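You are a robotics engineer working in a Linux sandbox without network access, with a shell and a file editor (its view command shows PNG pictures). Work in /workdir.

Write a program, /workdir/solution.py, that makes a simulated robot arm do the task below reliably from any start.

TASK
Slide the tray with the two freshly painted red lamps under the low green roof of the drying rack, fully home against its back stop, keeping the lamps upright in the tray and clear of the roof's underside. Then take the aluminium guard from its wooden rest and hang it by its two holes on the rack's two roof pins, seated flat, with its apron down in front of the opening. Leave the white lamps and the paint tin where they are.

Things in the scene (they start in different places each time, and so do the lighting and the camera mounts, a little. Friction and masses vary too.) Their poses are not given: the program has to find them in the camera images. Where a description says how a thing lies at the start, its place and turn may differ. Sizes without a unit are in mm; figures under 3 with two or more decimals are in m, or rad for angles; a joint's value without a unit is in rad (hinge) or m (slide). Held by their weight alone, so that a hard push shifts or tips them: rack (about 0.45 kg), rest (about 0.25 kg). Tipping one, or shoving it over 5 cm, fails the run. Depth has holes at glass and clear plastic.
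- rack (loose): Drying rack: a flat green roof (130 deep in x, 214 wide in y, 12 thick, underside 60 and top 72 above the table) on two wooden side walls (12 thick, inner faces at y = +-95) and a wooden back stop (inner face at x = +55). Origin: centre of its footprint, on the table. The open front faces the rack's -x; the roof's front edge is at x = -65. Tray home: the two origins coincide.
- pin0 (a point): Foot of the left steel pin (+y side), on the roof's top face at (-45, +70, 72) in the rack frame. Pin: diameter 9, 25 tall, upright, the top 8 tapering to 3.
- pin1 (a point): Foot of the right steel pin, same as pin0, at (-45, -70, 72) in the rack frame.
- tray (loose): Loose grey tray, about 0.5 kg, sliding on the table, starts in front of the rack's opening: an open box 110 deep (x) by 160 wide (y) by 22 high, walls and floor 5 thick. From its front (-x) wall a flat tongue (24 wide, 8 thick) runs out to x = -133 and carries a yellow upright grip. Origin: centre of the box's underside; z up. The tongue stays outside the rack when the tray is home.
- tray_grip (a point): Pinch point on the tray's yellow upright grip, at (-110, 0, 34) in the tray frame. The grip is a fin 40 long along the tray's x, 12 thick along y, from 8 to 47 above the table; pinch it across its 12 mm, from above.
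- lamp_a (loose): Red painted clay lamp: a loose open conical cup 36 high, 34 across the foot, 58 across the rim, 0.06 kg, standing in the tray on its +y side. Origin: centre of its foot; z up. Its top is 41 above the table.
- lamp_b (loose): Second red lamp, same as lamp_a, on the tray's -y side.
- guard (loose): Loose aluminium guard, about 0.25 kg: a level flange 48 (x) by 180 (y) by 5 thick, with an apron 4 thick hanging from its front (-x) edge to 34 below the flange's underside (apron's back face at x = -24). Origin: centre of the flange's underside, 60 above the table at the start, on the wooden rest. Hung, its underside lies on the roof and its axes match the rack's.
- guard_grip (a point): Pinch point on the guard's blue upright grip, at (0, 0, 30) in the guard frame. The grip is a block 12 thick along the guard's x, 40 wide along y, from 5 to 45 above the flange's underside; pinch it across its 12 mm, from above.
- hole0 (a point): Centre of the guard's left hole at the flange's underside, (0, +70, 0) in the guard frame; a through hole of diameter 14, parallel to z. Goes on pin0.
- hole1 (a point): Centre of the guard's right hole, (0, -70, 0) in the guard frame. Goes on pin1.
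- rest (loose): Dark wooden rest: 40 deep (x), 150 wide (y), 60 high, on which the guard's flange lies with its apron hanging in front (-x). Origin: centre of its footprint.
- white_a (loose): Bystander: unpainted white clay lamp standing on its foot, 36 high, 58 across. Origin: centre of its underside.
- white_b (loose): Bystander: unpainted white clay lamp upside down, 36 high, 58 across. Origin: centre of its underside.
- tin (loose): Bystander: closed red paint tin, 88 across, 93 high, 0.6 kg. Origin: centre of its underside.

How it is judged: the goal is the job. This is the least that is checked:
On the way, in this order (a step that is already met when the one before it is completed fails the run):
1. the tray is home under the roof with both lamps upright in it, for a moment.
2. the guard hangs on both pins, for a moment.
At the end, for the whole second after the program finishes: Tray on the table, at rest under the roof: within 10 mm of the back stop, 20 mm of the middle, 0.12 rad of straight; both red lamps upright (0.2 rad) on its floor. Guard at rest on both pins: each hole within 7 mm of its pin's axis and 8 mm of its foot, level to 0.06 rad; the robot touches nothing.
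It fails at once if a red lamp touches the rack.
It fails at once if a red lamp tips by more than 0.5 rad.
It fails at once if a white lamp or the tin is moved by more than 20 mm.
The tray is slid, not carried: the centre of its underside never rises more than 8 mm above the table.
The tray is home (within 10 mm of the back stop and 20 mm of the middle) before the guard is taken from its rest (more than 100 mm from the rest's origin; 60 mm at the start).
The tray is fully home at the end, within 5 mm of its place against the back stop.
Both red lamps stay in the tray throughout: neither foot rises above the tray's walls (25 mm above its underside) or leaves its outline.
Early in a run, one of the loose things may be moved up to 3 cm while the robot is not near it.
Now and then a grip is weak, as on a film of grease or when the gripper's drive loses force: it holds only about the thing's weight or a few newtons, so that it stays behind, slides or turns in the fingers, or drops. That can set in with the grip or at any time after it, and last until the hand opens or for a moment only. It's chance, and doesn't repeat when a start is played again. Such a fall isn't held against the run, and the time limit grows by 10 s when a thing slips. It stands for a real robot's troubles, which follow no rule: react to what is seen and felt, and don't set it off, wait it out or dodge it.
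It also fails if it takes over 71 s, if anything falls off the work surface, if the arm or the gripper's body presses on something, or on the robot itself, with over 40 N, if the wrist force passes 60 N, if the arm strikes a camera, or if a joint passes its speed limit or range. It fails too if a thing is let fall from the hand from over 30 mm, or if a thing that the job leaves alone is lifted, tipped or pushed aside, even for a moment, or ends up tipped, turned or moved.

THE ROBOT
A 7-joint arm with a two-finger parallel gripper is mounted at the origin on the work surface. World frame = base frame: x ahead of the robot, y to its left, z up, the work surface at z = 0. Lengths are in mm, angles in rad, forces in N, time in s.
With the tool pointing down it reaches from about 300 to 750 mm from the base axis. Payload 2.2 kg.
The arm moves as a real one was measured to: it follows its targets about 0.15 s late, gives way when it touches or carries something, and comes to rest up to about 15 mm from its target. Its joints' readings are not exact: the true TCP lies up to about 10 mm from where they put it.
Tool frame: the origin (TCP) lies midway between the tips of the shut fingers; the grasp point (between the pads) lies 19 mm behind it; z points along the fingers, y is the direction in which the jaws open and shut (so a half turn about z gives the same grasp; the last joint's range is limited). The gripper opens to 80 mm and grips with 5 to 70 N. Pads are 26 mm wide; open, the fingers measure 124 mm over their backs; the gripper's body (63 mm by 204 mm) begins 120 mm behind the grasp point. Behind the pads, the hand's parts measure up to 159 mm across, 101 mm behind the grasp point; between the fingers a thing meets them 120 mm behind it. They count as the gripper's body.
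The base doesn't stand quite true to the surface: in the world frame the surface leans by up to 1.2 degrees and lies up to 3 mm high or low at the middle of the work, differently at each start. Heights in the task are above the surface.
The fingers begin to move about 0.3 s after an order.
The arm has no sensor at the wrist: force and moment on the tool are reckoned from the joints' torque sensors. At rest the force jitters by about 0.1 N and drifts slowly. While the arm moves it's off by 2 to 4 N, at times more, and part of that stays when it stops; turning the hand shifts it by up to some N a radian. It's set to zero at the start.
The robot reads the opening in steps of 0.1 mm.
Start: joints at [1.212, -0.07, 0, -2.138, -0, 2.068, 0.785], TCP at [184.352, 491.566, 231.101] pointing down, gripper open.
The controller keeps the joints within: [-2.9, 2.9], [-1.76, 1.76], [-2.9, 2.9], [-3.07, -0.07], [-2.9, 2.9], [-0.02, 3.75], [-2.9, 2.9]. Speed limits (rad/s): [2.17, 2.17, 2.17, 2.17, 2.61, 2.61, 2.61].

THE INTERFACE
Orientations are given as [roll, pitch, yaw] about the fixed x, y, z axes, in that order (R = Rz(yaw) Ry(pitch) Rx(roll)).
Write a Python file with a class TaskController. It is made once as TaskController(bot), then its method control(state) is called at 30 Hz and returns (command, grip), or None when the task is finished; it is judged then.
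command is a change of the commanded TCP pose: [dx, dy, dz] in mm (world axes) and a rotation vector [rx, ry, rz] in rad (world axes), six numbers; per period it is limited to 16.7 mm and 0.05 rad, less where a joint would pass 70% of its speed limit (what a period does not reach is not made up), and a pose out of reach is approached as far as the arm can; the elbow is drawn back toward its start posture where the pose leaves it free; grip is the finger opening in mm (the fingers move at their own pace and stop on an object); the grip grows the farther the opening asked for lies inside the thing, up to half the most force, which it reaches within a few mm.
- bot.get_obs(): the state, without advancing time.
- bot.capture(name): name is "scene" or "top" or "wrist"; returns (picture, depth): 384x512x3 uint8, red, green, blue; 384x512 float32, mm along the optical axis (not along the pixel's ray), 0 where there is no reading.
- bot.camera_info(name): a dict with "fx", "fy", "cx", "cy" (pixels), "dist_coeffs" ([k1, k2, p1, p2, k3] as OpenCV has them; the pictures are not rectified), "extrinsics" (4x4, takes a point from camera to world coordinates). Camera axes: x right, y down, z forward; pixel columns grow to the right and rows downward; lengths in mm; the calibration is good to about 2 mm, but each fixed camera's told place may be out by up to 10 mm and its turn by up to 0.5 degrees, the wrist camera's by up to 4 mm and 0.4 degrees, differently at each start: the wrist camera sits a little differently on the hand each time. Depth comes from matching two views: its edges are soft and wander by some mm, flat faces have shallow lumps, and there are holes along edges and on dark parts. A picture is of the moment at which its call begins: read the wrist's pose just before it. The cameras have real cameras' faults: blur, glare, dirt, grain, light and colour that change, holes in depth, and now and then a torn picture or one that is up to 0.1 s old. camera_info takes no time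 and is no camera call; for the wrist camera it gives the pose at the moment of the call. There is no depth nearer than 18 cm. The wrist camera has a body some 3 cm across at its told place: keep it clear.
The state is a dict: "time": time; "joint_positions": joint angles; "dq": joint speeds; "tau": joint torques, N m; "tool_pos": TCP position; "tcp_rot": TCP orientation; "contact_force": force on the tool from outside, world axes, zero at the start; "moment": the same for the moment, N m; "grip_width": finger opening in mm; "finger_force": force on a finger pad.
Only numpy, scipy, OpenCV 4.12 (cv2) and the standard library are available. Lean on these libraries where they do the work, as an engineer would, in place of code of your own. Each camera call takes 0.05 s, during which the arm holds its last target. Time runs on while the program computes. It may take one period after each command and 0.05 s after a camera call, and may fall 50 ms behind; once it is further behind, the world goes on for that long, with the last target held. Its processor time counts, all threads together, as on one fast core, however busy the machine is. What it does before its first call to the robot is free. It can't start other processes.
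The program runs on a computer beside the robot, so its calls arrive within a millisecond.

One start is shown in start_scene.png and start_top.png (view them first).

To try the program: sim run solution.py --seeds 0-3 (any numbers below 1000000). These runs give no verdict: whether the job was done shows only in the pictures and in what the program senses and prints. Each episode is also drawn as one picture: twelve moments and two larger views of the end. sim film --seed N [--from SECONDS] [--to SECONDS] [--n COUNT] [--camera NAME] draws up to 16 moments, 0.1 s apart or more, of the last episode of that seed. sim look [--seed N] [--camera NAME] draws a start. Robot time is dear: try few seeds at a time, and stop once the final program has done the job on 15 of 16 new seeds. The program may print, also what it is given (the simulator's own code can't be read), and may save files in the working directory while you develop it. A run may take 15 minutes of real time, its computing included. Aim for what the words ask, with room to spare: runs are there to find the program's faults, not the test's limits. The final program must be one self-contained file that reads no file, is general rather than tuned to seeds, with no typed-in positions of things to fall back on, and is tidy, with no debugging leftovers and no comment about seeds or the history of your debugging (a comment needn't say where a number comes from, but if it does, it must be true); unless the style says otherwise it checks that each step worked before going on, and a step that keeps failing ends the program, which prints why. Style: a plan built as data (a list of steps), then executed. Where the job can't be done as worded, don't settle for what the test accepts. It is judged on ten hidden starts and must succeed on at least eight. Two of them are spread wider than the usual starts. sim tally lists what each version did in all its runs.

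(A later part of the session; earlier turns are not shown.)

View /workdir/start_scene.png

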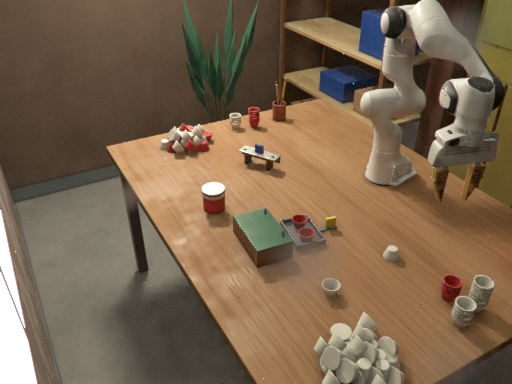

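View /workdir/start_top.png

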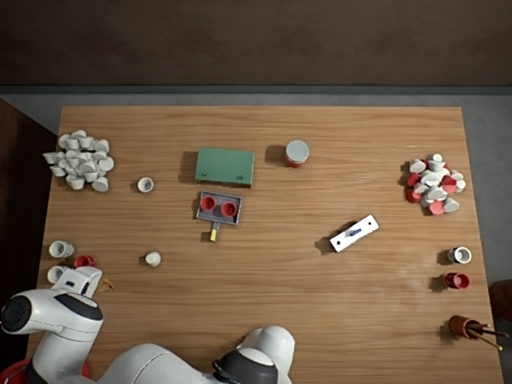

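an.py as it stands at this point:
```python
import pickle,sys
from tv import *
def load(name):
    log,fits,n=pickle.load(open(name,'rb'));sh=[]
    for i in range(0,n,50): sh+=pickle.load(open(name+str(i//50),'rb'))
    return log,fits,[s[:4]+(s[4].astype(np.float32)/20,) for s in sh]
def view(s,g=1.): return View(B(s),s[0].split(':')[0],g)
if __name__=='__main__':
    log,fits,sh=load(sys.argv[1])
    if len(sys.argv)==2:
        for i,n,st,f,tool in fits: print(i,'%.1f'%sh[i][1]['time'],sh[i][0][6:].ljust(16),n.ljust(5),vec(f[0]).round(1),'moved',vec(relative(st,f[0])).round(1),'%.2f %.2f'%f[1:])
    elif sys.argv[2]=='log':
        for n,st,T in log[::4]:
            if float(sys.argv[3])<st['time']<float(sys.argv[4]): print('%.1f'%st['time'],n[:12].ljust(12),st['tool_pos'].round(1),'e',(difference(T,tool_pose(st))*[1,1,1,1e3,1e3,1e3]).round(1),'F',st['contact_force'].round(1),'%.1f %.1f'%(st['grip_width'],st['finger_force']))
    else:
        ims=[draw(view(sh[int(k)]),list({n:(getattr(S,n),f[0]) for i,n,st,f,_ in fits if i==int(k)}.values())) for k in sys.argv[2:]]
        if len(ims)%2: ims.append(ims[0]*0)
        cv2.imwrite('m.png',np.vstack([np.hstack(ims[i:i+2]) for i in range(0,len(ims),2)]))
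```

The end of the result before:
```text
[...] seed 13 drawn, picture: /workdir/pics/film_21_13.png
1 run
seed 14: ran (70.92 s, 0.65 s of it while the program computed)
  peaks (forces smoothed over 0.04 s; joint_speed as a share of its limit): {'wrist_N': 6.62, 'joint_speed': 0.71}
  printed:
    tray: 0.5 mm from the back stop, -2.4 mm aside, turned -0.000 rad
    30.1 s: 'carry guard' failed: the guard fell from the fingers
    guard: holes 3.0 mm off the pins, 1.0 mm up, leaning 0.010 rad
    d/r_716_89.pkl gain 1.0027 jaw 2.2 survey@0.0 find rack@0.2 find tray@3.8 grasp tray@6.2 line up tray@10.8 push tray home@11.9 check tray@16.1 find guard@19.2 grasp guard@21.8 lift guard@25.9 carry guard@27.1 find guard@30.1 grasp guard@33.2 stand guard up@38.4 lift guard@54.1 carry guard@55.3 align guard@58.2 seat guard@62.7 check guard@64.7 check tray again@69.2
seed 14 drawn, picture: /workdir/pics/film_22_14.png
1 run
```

```bash
cd /workdir; python3 an.py d/r_642_165.pkl | grep -A100 "stand guard" | cut -c1-170; python3 an.py d/r_642_165.pkl log 37 56 | awk 'NR%2'; sim film --seed 14 --from 36 --to 66 --n 16 --camera wrist;  sim film --seed 13 --from 36 --to 58 --n 16 --camera scene
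```

```text
40 47.2 stand guard up   GUARD [ 525.2 -123.1   15.7   -9.6 1155.1 -241.9] moved [13.6 -3.3 -2.6  4.4  8.7 -7.2] 0.42 0.32
40 47.2 stand guard up   GUARD [ 526.4 -123.2   50.5  -84.5   21.1  -80. ] moved [  1.   -1.2 -15.2 -80.6  27.6 -53.8] 0.26 0.07
40 47.2 stand guard up   GUARD [  505.5  -119.5     5.9 -3121.4  1146.7  2935.9] moved [  31.3  -15.9   21.8  -11.4 -221.3  -14.2] 0.52 0.49
40 47.2 stand guard up   GUARD [ 523.2 -121.3   19.9    0.9  634.1 -231.3] moved [  2.4   0.1   0.5   0.9 -20.6   0.9] 0.88 0.97
41 47.4 stand guard up   GUARD [ 523.9 -120.6   19.     8.2  631.5 -231.7] moved [ 0.9  0.8 -0.4  7.6 -2.6 -0.3] 0.88 0.98
42 50.2 stand guard up   GUARD [ 520.7 -124.8   17.3  -19.7  598.4 -252. ] moved [ -0.2  -4.5  -2.9 -12.1 -34.4 -16.8] 0.99 0.99
43 50.3 stand guard up   GUARD [ 520.5 -124.8   17.5  -16.9  596.1 -247. ] moved [ -0.4  -4.5  -2.8 -12.2 -36.7 -12.7] 0.97 0.99
44 53.6 lift guard       GUARD [ 518.5 -127.7   18.1  -44.   591.6 -517.7] moved [ -0.3  -5.8   1.9  -5.2  -2.  -27.4] 0.31 0.21
44 53.6 lift guard       GUARD [ 516.5 -122.3   12.6  -28.2  585.3 -490. ] moved [-0.7 -1.8  3.  -4.9 -8.9 -4.7] 0.31 0.20
44 53.6 lift guard       GUARD [ 516.7 -119.4   11.1   -7.7  592.4 -458.3] moved [-0.8  0.9  9.1 -2.2 -2.3 21.8] 0.29 0.22
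44 53.6 lift guard       GUARD [ 510.4 -113.6    4.4    2.3  591.  -443.8] moved [-4.   3.3  7.  -0.3 -3.6 33.9] 0.27 0.00
44 53.6 lift guard       GUARD [ 524.4 -130.4   14.3   -7.7  451.1 -443.2] moved [ 3.1 -5.5  1.6 -5.5  6.4 34.4] 0.39 0.24
44 53.6 lift guard       GUARD [ 525.4 -118.8    8.2   -5.   451.3 -439.6] moved [ 2.9  5.4  2.3 -4.3  6.5 37.7] 0.30 0.28
44 53.6 lift guard       GUARD [ 512.  -117.6    6.3   -0.1  415.4 -439.5] moved [ -6.4   0.5   3.    0.6 -29.4  37.7] 0.34 0.24
44 53.6 lift guard       GUARD [ 510.3 -114.4    2.2    1.8  422.2 -433. ] moved [ -6.1   2.6   5.9  -0.4 -22.5  43.6] 0.38 0.00
44 53.6 lift guard       GUARD [ 515.7 -125.9   27.1  -11.9  750.2 -463.1] moved [-4.6 -5.6  6.6 -6.4  5.6 18.9] 0.30 0.42
44 53.6 lift guard       GUARD [ 519.2 -117.5   12.1  -36.4  742.4 -505.5] moved [  3.8   3.7   3.   -2.2  -1.6 -12.4] 0.28 0.31
44 53.6 lift guard       GUARD [ 512.  -116.7   12.8   21.5  733.6 -422.2] moved [ -2.8   1.2   6.8  -0.7 -10.7  49.2] 0.27 0.16
44 53.6 lift guard       GUARD [ 509.  -111.4    3.8   17.2  730.4 -428.6] moved [ -1.8   4.6   4.7  -0.8 -14.1  44.5] 0.34 0.00
44 53.6 lift guard       GUARD [ 525.5 -129.2   11.7   -8.   312.5 -427.3] moved [-0.1 -3.8 -0.9 -5.3 17.6 49. ] 0.33 0.25
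44 53.6 lift guard       GUARD [ 523.6 -126.     7.5   -9.7  319.2 -434.9] moved [ 0.4 -1.8  1.9 -4.8 24.3 41.7] 0.31 0.29
44 53.6 lift guard       GUARD [ 528.5 -123.3    3.8  -13.   266.5 -448.4] moved [  6.9   2.9   6.9  -4.1 -28.3  28.4] 0.23 0.42
44 53.6 lift guard       GUARD [ 525.5 -120.8    2.3   -7.3  305.9 -444.3] moved [ 6.   3.8 12.   0.3 11.1 32.7] 0.26 0.43
44 53.6 lift guard       GUARD [ 511.3 -117.3   27.9  -69.2  893.6 -542.7] moved [ -6.6   0.    0.6  -4.6   0.8 -30.3] 0.32 0.08
44 53.6 lift guard       GUARD [ 509.7 -113.7   22.4  -60.4  882.9 -535. ] moved [ -6.6   2.6   2.4  -1.8 -10.3 -26.1] 0.32 0.22
44 53.6 lift guard       GUARD [ 508.9 -114.5   20.1  -41.6  871.4 -512.2] moved [ -7.4   1.6   8.2  -0.8 -22.5 -12.2] 0.32 0.32
44 53.6 lift guard       GUARD [ 505.6 -110.3   12.5  -47.4  880.8 -521.1] moved [ -6.9   3.9   7.5   0.4 -12.8 -17.5] 0.26 0.00
45 53.8 lift guard       GUARD [ 519.4 -128.4   19.4   -1.7  594.  -428. ] moved [-0.1 -6.4  3.5 -5.6 -0.2 37.5] 0.38 0.19
45 53.8 lift guard       GUARD [ 516.7 -122.2   12.8  -30.8  582.2 -481.4] moved [ -0.7  -1.8   3.3  -4.8 -11.5  -7.1] 0.31 0.18
45 53.8 lift guard       GUARD [ 516.  -119.8   10.7  -11.4  592.6 -452.8] moved [-0.9  0.   8.6 -1.4 -1.5 17. ] 0.32 0.23
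45 53.8 lift guard       GUARD [ 509.3 -112.2    2.5    3.4  591.9 -427.9] moved [-4.2  3.9  4.6 -0.6 -2.3 37.6] 0.28 0.00
45 53.8 lift guard       GUARD [ 524.7 -130.    14.5   -9.   447.9 -432.2] moved [ 3.  -5.3  1.7 -5.5  3.6 33.9] 0.36 0.23
45 53.8 lift guard       GUARD [ 525.6 -118.3    7.9   -6.   441.4 -426.5] moved [ 3.   5.7  2.  -4.9 -2.9 39. ] 0.29 0.33
45 53.8 lift guard       GUARD [ 512.2 -117.5    6.5   -2.5  414.4 -430.6] moved [ -6.3   0.4   3.2   0.4 -29.9  35.2] 0.34 0.21
45 53.8 lift guard       GUARD [ 510.6 -114.4    2.4   -0.5  424.9 -424.7] moved [ -5.9   2.6   6.2  -0.2 -19.4  40.7] 0.33 0.02
45 53.8 lift guard       GUARD [ 515.8 -125.6   27.2  -10.1  751.5 -448. ] moved [-4.7 -5.5  6.5 -6.   7.4 21.8] 0.31 0.40
45 53.8 lift guard       GUARD [ 515.5 -115.2   14.2   -1.5  724.2 -439.3] moved [ -0.8   3.8   1.6  -3.3 -19.9  28.2] 0.35 0.31
45 53.8 lift guard       GUARD [ 513.7 -116.4   13.2    5.9  728.8 -430.8] moved [ -2.    2.    8.1  -1.6 -15.4  34.6] 0.26 0.31
45 53.8 lift guard       GUARD [ 510.7 -111.5    6.4   15.5  725.8 -417.8] moved [ -2.2   5.2   7.8  -0.9 -18.2  44.3] 0.29 0.00
45 53.8 lift guard       GUARD [ 525.8 -128.9   11.7   -9.2  312.8 -418.1] moved [ 0.1 -3.8 -0.8 -4.7 18.3 46.5] 0.37 0.25
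45 53.8 lift guard       GUARD [ 525.4 -129.7    5.8  -14.2  294.5 -427.7] moved [ 4.1 -4.6  1.  -6.9  0.  37.2] 0.26 0.37
45 53.8 lift guard       GUARD [ 524.4 -119.2    4.9  -10.8  309.5 -427.6] moved [ 1.4  4.4  6.4 -3.6 15.  37.4] 0.34 0.35
45 53.8 lift guard       GUARD [ 524.2 -122.9    1.4   -8.9  300.5 -437.6] moved [ 6.2  1.  11.1  1.3  6.1 27.8] 0.26 0.27
45 53.8 lift guard       GUARD [ 511.6 -117.1   28.4  -71.2  893.9 -532.7] moved [ -6.8   0.1   1.   -4.4   1.6 -30.9] 0.33 0.04
45 53.8 lift guard       GUARD [ 510.1 -113.9   23.5  -67.3  891.2 -530.2] moved [ -7.1   2.5   3.5  -2.4  -1.3 -29.5] 0.35 0.17
45 53.8 lift guard       GUARD [ 508.8 -114.2   20.2  -48.3  871.3 -508.4] moved [ -7.6   1.7   8.3  -0.4 -21.9 -16.8] 0.26 0.28
45 53.8 lift guard       GUARD [ 507.1 -112.1   15.6  -46.6  869.9 -507. ] moved [ -8.    2.8  11.1   0.2 -23.3 -15.9] 0.33 0.00
46 54.0 lift guard       GUARD [ 518.4 -127.2   18.5  -53.3  596.5 -519.8] moved [ -0.7  -5.7   1.9  -5.9   3.9 -39. ] 0.28 0.23
46 54.0 lift guard       GUARD [ 516.8 -122.2   13.1  -30.1  584.3 -480.1] moved [-0.7 -1.8  3.5 -5.  -9.5 -6.5] 0.35 0.25
46 54.0 lift guard       GUARD [ 516.4 -119.3   10.8   -7.7  594.5 -445.4] moved [-0.9  0.7  8.7 -2.   0.3 22.5] 0.31 0.22
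46 54.0 lift guard       GUARD [ 509.7 -112.2    2.8    1.8  589.  -430.9] moved [-4.   4.2  5.  -0.7 -5.2 34.6] 0.32 0.00
46 54.0 lift guard       GUARD [ 524.6 -130.1   14.4   -8.   451.3 -431.6] moved [ 3.  -5.4  1.6 -4.9  7.  33.9] 0.41 0.28
46 54.0 lift guard       GUARD [ 525.4 -118.5    7.8   -4.9  447.8 -426.6] moved [ 2.9  5.5  1.8 -3.9  3.4 38.4] 0.30 0.33
46 54.0 lift guard       GUARD [ 512.  -117.1    5.9   -1.5  419.3 -429.1] moved [ -6.4   0.8   2.5   0.6 -25.1  36.1] 0.30 0.16
46 54.0 lift guard       GUARD [ 510.5 -114.3    2.5    1.   426.5 -421.8] moved [ -6.1   2.6   6.3  -0.1 -17.8  42.7] 0.35 0.02
46 54.0 lift guard       GUARD [ 516.5 -125.6   27.9   -9.1  747.8 -447.1] moved [-4.7 -5.2  7.4 -5.7  3.6 21.9] 0.35 0.43
46 54.0 lift guard       GUARD [ 515.3 -115.1   14.2    1.4  726.6 -435.4] moved [ -0.9   3.8   1.5  -3.1 -17.5  30.6] 0.33 0.31
46 54.0 lift guard       GUARD [ 512.5 -115.8   12.8   17.2  720.3 -414.9] moved [ -2.8   2.    6.8  -1.2 -23.7  46. ] 0.30 0.24
46 54.0 lift guard       GUARD [ 510.6 -110.4    5.2   15.6  723.8 -418.1] moved [ -1.9   6.1   6.4  -0.6 -20.2  43.5] 0.29 0.00
46 54.0 lift guard       GUARD [ 525.8 -129.    11.8   -8.2  315.4 -417.5] moved [ 0.1 -3.9 -0.8 -4.1 20.9 46.6] 0.37 0.24
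46 54.0 lift guard       GUARD [ 524.5 -129.9    7.9  -15.1  331.4 -435.5] moved [ 2.8 -5.2  2.8 -5.8 37.  29.6] 0.31 0.28
46 54.0 lift guard       GUARD [ 528.3 -122.2    4.   -12.4  275.6 -431.6] moved [  6.3   3.5   6.9  -4.3 -18.8  32.9] 0.25 0.45
46 54.0 lift guard       GUARD [ 524.4 -121.3    0.6   -7.   297.2 -431.8] moved [ 5.8  2.6 10.1  1.1  2.8 32.9] 0.27 0.20
46 54.0 lift guard       GUARD [ 511.6 -117.    28.4  -66.8  897.8 -527.2] moved [ -6.8   0.2   1.   -4.2   5.2 -27.8] 0.37 0.00
46 54.0 lift guard       GUARD [ 510.1 -113.7   23.4  -60.9  888.3 -522.6] moved [ -7.1   2.6   3.3  -1.8  -4.5 -25.5] 0.34 0.22
46 54.0 lift guard       GUARD [ 509.5 -113.6   20.5  -45.6  876.4 -504.9] moved [ -7.6   2.6   8.7  -0.4 -16.9 -14.8] 0.27 0.32
46 54.0 lift guard       GUARD [ 506.4 -110.8   14.   -45.1  868.2 -505.6] moved [ -7.4   3.8   9.1   0.6 -25.  -15.6] 0.32 0.00
47 54.1 lift guard       GUARD [ 518.  -127.4   18.   -54.6  593.6 -524.4] moved [ -0.6  -6.    1.3  -5.3   1.1 -42.3] 0.29 0.22
47 54.1 lift guard       GUARD [ 516.6 -121.9   12.7  -27.1  586.9 -476. ] moved [-0.8 -1.7  3.  -4.9 -7.  -2.3] 0.31 0.16
47 54.1 lift guard       GUARD [ 516.5 -119.5   11.    -8.   592.1 -445.5] moved [-0.8  0.6  8.9 -2.9 -2.1 23.1] 0.33 0.23
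47 54.1 lift guard       GUARD [ 509.2 -112.5    2.9    6.1  596.2 -424.6] moved [-4.3  3.7  4.8 -0.5  1.9 40.4] 0.28 0.00
47 54.1 lift guard       GUARD [ 524.7 -130.    14.4   -8.5  450.8 -433.3] moved [ 3.1 -5.3  1.6 -5.3  6.5 33.1] 0.40 0.26
47 54.1 lift guard       GUARD [ 525.5 -119.2    8.9   -5.9  454.4 -428.5] moved [ 2.9  4.8  2.9 -4.7 10.  37.5] 0.35 0.27
47 54.1 lift guard       GUARD [ 512.3 -117.7    6.6   -2.2  416.  -431.1] moved [ -6.3   0.4   3.3   0.1 -28.4  35. ] 0.32 0.21
47 54.1 lift guard       GUARD [ 510.5 -114.4    2.5    1.5  426.5 -422.4] moved [ -6.    2.5   6.3   0.1 -17.8  43. ] 0.34 0.00
47 54.1 lift guard       GUARD [ 516.3 -125.5   27.7   -8.1  750.1 -446.8] moved [-4.6 -5.2  7.1 -5.7  5.9 22.7] 0.36 0.38
47 54.1 lift guard       GUARD [ 514.4 -114.9   15.8   -7.7  757.2 -451.4] moved [-2.7  3.6  2.  -2.1 13.  19.4] 0.34 0.38
47 54.1 lift guard       GUARD [ 512.5 -115.9   12.7   15.8  730.1 -418.4] moved [ -2.6   1.9   6.8  -1.  -14.   43.8] 0.21 0.22
47 54.1 lift guard       GUARD [ 511.  -110.7    6.2   11.7  719.5 -425.1] moved [ -2.2   6.    7.5  -0.6 -24.6  38.9] 0.29 0.00
47 54.1 lift guard       GUARD [ 525.7 -129.1   12.    -7.8  316.  -415.9] moved [-0.  -4.  -0.7 -4.7 21.4 48.9] 0.36 0.26
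47 54.1 lift guard       GUARD [ 524.1 -130.     7.9  -12.8  336.6 -431.8] moved [ 2.6 -5.4  2.7 -5.1 42.2 34. ] 0.35 0.31
47 54.1 lift guard       GUARD [ 524.1 -120.4    5.2   -9.5  311.1 -429.7] moved [ 1.6  3.2  6.6 -2.4 16.6 35.8] 0.29 0.36
47 54.1 lift guard       GUARD [ 523.7 -121.2   -0.3   -6.6  299.3 -432.8] moved [ 5.6  2.4  9.   1.4  4.9 32.8] 0.29 0.16
47 54.1 lift guard       GUARD [ 511.5 -117.1   28.4  -69.   898.8 -530.9] moved [ -6.8   0.2   0.9  -4.4   6.3 -29.5] 0.37 0.04
47 54.1 lift guard       GUARD [ 509.9 -113.5   22.9  -60.2  889.1 -522.8] moved [ -6.8   2.7   2.7  -1.8  -3.7 -25.1] 0.38 0.22
47 54.1 lift guard       GUARD [ 508.7 -114.3   19.7  -43.2  867.6 -502.8] moved [ -7.2   1.5   7.8  -0.5 -25.8 -13.4] 0.33 0.22
47 54.1 lift guard       GUARD [ 506.5 -110.4   14.   -46.8  866.2 -508.7] moved [ -7.5   4.2   9.1   0.5 -27.  -17.3] 0.28 0.00
48 54.3 lift guard       GUARD [ 518.2 -127.4   18.2  -52.9  591.1 -521.9] moved [ -0.6  -5.9   1.6  -5.5  -1.6 -39.7] 0.29 0.23
48 54.3 lift guard       GUARD [ 516.5 -122.    12.5  -26.7  584.5 -475.8] moved [-0.8 -1.7  2.8 -5.  -9.5 -1.6] 0.30 0.21
48 54.3 lift guard       GUARD [ 516.3 -120.    11.   -10.2  589.7 -451.4] moved [-0.8  0.   8.9 -2.2 -4.6 18.8] 0.33 0.20
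48 54.3 lift guard       GUARD [ 509.6 -112.3    2.1    1.7  580.7 -433.1] moved [ -3.6   4.    4.4  -0.6 -13.7  34. ] 0.33 0.00
48 54.3 lift guard       GUARD [ 524.6 -129.9   14.4   -8.   453.  -432.7] moved [ 3.  -5.2  1.5 -5.3  8.6 34.3] 0.41 0.29
48 54.3 lift guard       GUARD [ 525.4 -118.2    7.8   -5.8  448.2 -429.6] moved [ 2.8  5.7  1.7 -4.4  3.8 37.2] 0.30 0.32
48 54.3 lift guard       GUARD [ 512.2 -117.7    6.5   -1.8  416.6 -430. ] moved [ -6.2   0.3   3.2  -0.3 -27.9  36.7] 0.30 0.20
48 54.3 lift guard       GUARD [ 510.6 -114.5    2.6   -0.1  421.7 -426.4] moved [ -6.    2.5   6.4  -0.1 -22.7  40. ] 0.34 0.02
48 54.3 lift guard       GUARD [ 515.8 -125.7   27.2   -8.3  752.1 -446.7] moved [-4.6 -5.6  6.5 -6.4  7.8 23.3] 0.36 0.38
48 54.3 lift guard       GUARD [ 515.3 -115.    14.2    2.4  726.1 -435.7] moved [ -0.9   4.    1.4  -3.1 -18.1  31.5] 0.36 0.30
48 54.3 lift guard       GUARD [ 512.5 -115.9   12.9   17.9  734.4 -415.5] moved [-2.8  2.   6.9 -1.3 -9.7 46.5] 0.24 0.20
48 54.3 lift guard       GUARD [ 509.8 -110.7    4.5   12.8  723.9 -424.1] moved [ -1.8   5.5   5.6  -0.6 -20.3  40.2] 0.29 0.00
48 54.3 lift guard       GUARD [ 525.8 -129.1   11.9   -7.6  318.4 -416.3] moved [ 0.  -4.  -0.7 -4.5 23.8 49.3] 0.35 0.21
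48 54.3 lift guard       GUARD [ 523.9 -130.     7.7  -11.9  336.8 -430.3] moved [ 2.4 -5.6  2.5 -4.8 42.3 36.2] 0.33 0.27
48 54.3 lift guard       GUARD [ 525.  -121.2    5.4  -11.6  323.3 -435.1] moved [ 2.6  2.9  7.2 -3.  28.8 31.4] 0.29 0.35
48 54.3 lift guard       GUARD [ 523.9 -121.6    0.    -6.9  299.7 -433.1] moved [ 5.7  2.1  9.4  1.   5.2 33.2] 0.26 0.18
48 54.3 lift guard       GUARD [ 511.6 -117.1   28.4  -69.2  894.2 -532. ] moved [ -6.8   0.1   1.   -4.3   1.7 -30. ] 0.35 0.04
48 54.3 lift guard       GUARD [ 510.  -113.8   23.3  -62.   891.3 -525.3] moved [ -7.    2.6   3.2  -2.4  -1.5 -26. ] 0.37 0.22
48 54.3 lift guard       GUARD [ 509.4 -112.8   19.9  -47.2  871.1 -508.9] moved [ -7.4   3.2   7.9  -0.3 -22.3 -16.7] 0.29 0.21
48 54.3 lift guard       GUARD [ 506.8 -111.5   14.9  -42.2  868.6 -503.2] moved [ -7.7   3.2  10.2   0.3 -24.9 -13.2] 0.30 0.00
37.1 grasp guard  [ 520.  -220.8    9.3] e [-0.6 -0.1  0.3 -1.2  3.2  0.5] F [2.7 2.7 0.5] 68.0 0.0
37.4 grasp guard  [ 520.  -220.8    9.3] e [-0.6 -0.1  0.3 -1.2  3.2  0.5] F [2.8 2.6 0.4] 64.6 0.0
37.6 grasp guard  [ 520.  -220.8    9.3] e [-0.6 -0.1  0.3 -1.2  3.2  0.5] F [2.7 1.2 0.9] 39.1 5.5
37.9 stand guard  [ 520.  -220.8    9.3] e [-0.   0.   1.3  0.   0.  -0. ] F [2.4 2.4 0.2] 35.8 35.0
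38.2 stand guard  [ 520.4 -221.    10. ] e [-0.4  0.1 22.2  0.4  1.2  0. ] F [ 2.3  2.6 -3.1] 35.8 35.0
38.5 stand guard  [ 527.8 -223.9   37.9] e [-7.8  3.1 40.2  8.9 23.8  0.1] F [ 4.   2.2 -3.4] 35.8 35.0
38.7 stand guard  [ 522.6 -222.8   96.3] e [-2.6  2.  18.1  5.7 10.4  0.9] F [ 3.5  1.4 -1.9] 35.8 35.0
39.0 stand guard  [ 517.8 -220.3  122.2] e [ 2.2 -0.6  0.3  2.5  1.8 -0.5] F [ 3.7  1.8 -1.7] 35.8 35.0
39.2 stand guard  [ 517.5 -220.1  122.6] e [  4.8   3.8   1.1  -3.6 -39.4  -6.9] F [ 3.6  1.  -2.4] 35.8 35.0
39.5 stand guard  [ 525.8 -212.9  123.3] e [   5.9   16.8    5.5  -32.4 -177.2  -32.8] F [ 3.5  0.3 -1.6] 35.8 35.0
39.8 stand guard  [ 540.5 -186.8  127.7] e [   2.3   17.5    8.6  -31.4 -202.4  -54.5] F [ 3.2  1.6 -1.7] 35.8 35.0
40.0 stand guard  [ 542.1 -154.   138.2] e [   9.7   11.4    5.6  -18.9 -171.9  -35.9] F [ 2.9  1.8 -2.6] 35.8 35.0
40.3 stand guard  [ 548.6 -130.   144.8] e [  8.1   4.    3.6 -14.3 -70.8  -7.9] F [ 1.3  2.1 -3.4] 35.8 35.0
40.6 stand guard  [ 552.8 -122.5  152.6] e [ 4.4 -1.3 -3.8  0.  14.9  7.2] F [ 2.3  2.5 -2.9] 35.8 35.0
40.9 stand guard  [ 554.2 -123.8  150. ] e [  3.   -0.  -13.2   0.6  15.6   8.5] F [ 2.1  3.1 -2.8] 35.8 35.0
41.1 stand guard  [ 553.4 -121.8  131.2] e [  3.8  -2.  -29.6  -2.6  -1.7   2.7] F [ 1.2  2.6 -2. ] 35.8 35.0
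41.4 stand guard  [ 552.7 -126.1   87.8] e [  4.5   2.3 -21.6   4.6  -8.5   5. ] F [ 1.4  2.6 -2.7] 35.8 35.0
41.6 stand guard  [ 559.9 -125.2   52.9] e [-2.7  1.4  1.4  5.6 -0.6  1.6] F [ 2.4  2.9 -2.3] 35.8 35.0
41.9 stand guard  [ 562.8 -125.9   49.4] e [-5.6  2.1  3.1  4.3  8.7  1.2] F [ 1.2  3.2 -2.7] 35.8 35.0
42.2 stand guard  [ 563.5 -124.9   50.5] e [-6.3  1.1 -5.5  2.1 11.2  0.1] F [ 2.6  4.  -2.6] 35.8 35.0
42.5 stand guard  [ 557.5 -123.3   45.6] e [-0.3 -0.5 -8.5 -2.1 -0.   0.6] F [ 2.   2.5 -2.8] 35.8 35.0
42.7 stand guard  [ 554.4 -122.8   37.8] e [-0.3  0.1  0.2  0.5  3.3  0. ] F [0.6 3.2 1.8] 35.8 35.0
43.0 stand guard  [ 557.5 -123.    38. ] e [-3.4  0.2  0.  -0.3 17.9  0.8] F [0.7 2.7 1.7] 35.8 35.0
43.2 stand guard  [ 557.4 -122.4   37.4] e [-3.3 -0.4  0.5 -0.9 17.1  0. ] F [ 1.5  2.7 -0.4] 58.2 0.0
43.5 stand guard  [ 557.1 -122.3   37. ] e [-3.  -0.5  1.  -1.2 15.5  0. ] F [ 2.   3.  -0.9] 67.9 0.0
43.8 stand guard  [ 555.9 -122.1   35.5] e [-6.8  0.4  9.1 -2.8  8.1  0.2] F [ 2.1  3.1 -0.9] 68.0 0.0
44.0 stand guard  [ 554.  -122.2   47.2] e [-20.2   4.   17.6  -3.8  11.1   3.8] F [ 2.4  2.5 -2.1] 68.0 0.0
44.3 stand guard  [ 535.  -119.7   71.6] e [-7.8  3.1  1.8 -2.3  2.8  5.3] F [ 1.3  1.7 -0.5] 68.0 0.0
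44.6 stand guard  [ 521.5 -114.8   78.5] e [  5.4  -2.5  -2.3 -13.    6.7  38.5] F [ 1.5  1.5 -1.2] 68.0 0.0
44.9 stand guard  [ 524.6 -111.1   76.9] e [  0.9 -10.1  14.7 -45.1  71.2 173.1] F [ 0.5  4.6 -1. ] 78.5 0.0
45.1 stand guard  [ 530.8 -114.8   89.2] e [  -7.5  -12.1   24.9 -111.1  165.4  365.8] F [ 0.9  0.6 -0.5] 80.0 0.0
45.4 stand guard  [ 527.1 -101.    89.9] e [  -5.9  -31.6   46.7 -192.7  248.8  635.1] F [ 2.3  2.3 -0.5] 80.0 0.0
45.6 stand guard  [ 515.5 -102.7   75.9] e [   3.7  -35.6   83.3 -239.2  326.3  938.6] F [ 2.3  1.7 -1. ] 80.0 0.0
45.9 stand guard  [ 512.1 -107.3   71.1] e [   5.5  -35.3  105.1 -239.1  385.4 1116.8] F [ 2.2  2.7 -0.4] 80.0 0.0
46.2 stand guard  [ 520.3 -118.7   85.1] e [  -3.1  -24.9   94.9 -177.9  359.7 1015.6] F [ 3.   1.8 -0.2] 80.0 0.0
46.5 stand guard  [ 521.7 -116.8   92.3] e [  -4.6  -26.8   87.7 -178.1  327.8  947.9] F [ 2.   1.7 -0.3] 80.0 0.0
46.7 stand guard  [ 518.3 -116.1   95.9] e [  -1.2  -27.5   84.1 -163.9  310.3  917.6] F [2.2 1.4 0.2] 80.0 0.0
47.0 stand guard  [ 517.9 -118.7  100. ] e [  -0.7  -24.9   80.  -143.9  296.1  890.9] F [3.1 1.8 0.1] 80.0 0.0
47.4 stand guard  [ 517.5 -124.6  105.6] e [ -0.3 -19.   74.3 -98.  278.6 851.4] F [ 1.3  1.6 -0.3] 80.0 0.0
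47.7 stand guard  [ 516.7 -127.   106.7] e [  2.3 -15.6  69.5 -72.3 283.6 763.5] F [1.4 1.6 0.1] 80.0 0.0
48.0 stand guard  [ 516.6 -123.5  101.4] e [  9.2 -15.7  61.6 -15.7 281.8 543.5] F [1.2 0.4 2.3] 68.4 0.0
48.3 stand guard  [ 526.9 -123.4   92.8] e [  7.  -11.6  54.1 119.9 252.  421. ] F [ 1.7  4.3 -0.9] 68.0 0.0
48.5 stand guard  [ 537.  -134.7   91.8] e [  5.1   3.9  38.8 223.9 188.8 375.4] F [3.7 2.7 0.4] 68.0 0.0
48.8 stand guard  [ 545.5 -132.7   74.3] e [  4.3   5.8  41.  259.7  94.1 351.2] F [ 4.2  2.5 -0.2] 68.0 0.0
49.1 stand guard  [ 552.8 -126.8   60.3] e [  0.7   1.9  47.7 265.4  -5.  460. ] F [ 5.   2.4 -0.3] 68.0 0.0
49.3 stand guard  [ 555.6 -123.7   55.5] e [ -1.9  -1.1  52.1 247.8 -44.3 550.9] F [ 5.   1.8 -0.2] 68.0 0.0
49.6 stand guard  [ 554.1 -124.    60.4] e [ -0.4  -0.8  47.1 231.8 -51.7 570.6] F [ 4.4  1.7 -0.3] 68.0 0.0
49.9 stand guard  [ 552.1 -124.7   66. ] e [  1.6  -0.1  41.5 206.5 -45.6 551.6] F [4.2 2.  0. ] 68.0 0.0
50.1 stand guard  [ 553.2 -124.8   69.9] e [  0.5   0.   37.7 177.2 -27.3 529.2] F [ 3.8  1.8 -0.4] 68.0 0.0
50.5 stand guard  [ 552.7 -125.1   75.1] e [  0.7   0.3  31.2 145.9 -11.6 502.8] F [ 3.9  1.6 -0.2] 68.0 0.0
50.8 stand guard  [ 552.7 -124.8   74.7] e [ -2.4   0.1  18.2 118.2 -11.8 482. ] F [4.8 1.9 0.3] 68.0 0.0
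51.0 stand guard  [ 547.3 -124.7   60.4] e [ -2.6   0.1   7.8  86.3 -11.6 458.3] F [5.3 2.9 1.9] 68.0 0.0
51.3 stand guard  [ 539.7 -124.6   41.4] e [ -0.8   0.1   1.5  59.6  -5.7 434.5] F [4.2 2.  0.3] 68.0 0.0
51.6 stand guard  [ 535.5 -124.3   22.3] e [ -0.5  -0.2   3.2  34.6  -2.8 411.2] F [2.3 2.9 5. ] 68.0 1.8
51.8 stand guard  [ 534.8 -124.    20.1] e [ -0.6  -0.5   2.5  14.   -4.2 390.7] F [ 3.4  3.3 10.5] 68.0 4.2
52.1 stand guard  [ 535.  -123.8   20.7] e [ -0.7  -0.6   1.9   0.3  -2.4 368.4] F [2.7 3.3 8.6] 68.0 3.3
52.4 stand guard  [ 535.1 -124.2   21.3] e [ -0.8  -0.3   1.3  -3.3  -0.5 344.2] F [3.  3.7 6.3] 68.0 2.4
52.6 stand guard  [ 534.5 -124.5   22. ] e [ -0.2   0.1   0.5  -0.4   1.1 319.1] F [4.4 2.6 4.7] 68.0 2.0
52.9 stand guard  [ 534.2 -124.4   22.1] e [  0.1  -0.    0.5   1.1   1.6 294.7] F [3.8 3.6 3.9] 68.0 1.7
53.2 stand guard  [ 534.1 -125.1   22.2] e [  0.2   0.7   0.4   0.4   2.5 270.9] F [3.3 2.8 3.9] 66.9 1.4
53.4 stand guard  [ 533.5 -126.3   21.6] e [  0.8   1.8   0.9   1.2   2.2 245.2] F [3.1 1.5 1.3] 42.3 2.4
54.3 lift guard   [ 533.9 -124.6   21.6] e [ -0.1  -0.4  -0.1   0.5   0.1 -10.8] F [4.4 3.1 3.4] 37.2 34.7
54.7 lift guard   [ 533.8 -124.7   21.6] e [-0.1 -0.3 -1.1  0.   0.  -7.7] F [4.8 3.  3.2] 37.2 34.7
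55.0 find guard   [ 533.7 -124.9   21.6] e [ 0.1  0.1  0.1  0.2 -0.2  1.5] F [4.9 2.9 4.3] 37.2 34.7
55.3 find guard   [ 533.6 -124.8   21.5] e [ 0.1  0.   0.1 -0.2 -0.4  1.9] F [4.8 2.2 3. ] 40.8 5.4
55.5 find guard   [ 533.6 -124.1   21.3] e [ 0.1 -0.7  0.3 -3.  -0.3  1.3] F [4.4 2.1 0.6] 65.4 0.2
55.8 find guard   [ 533.4 -124.4   21.1] e [ 0.4 -0.4  0.8 -1.1 -1.1  0.4] F [4.5 2.  0.8] 68.0 0.3
picture: /workdir/pics/part_2_14.png
picture: /workdir/pics/part_3_13.png
```

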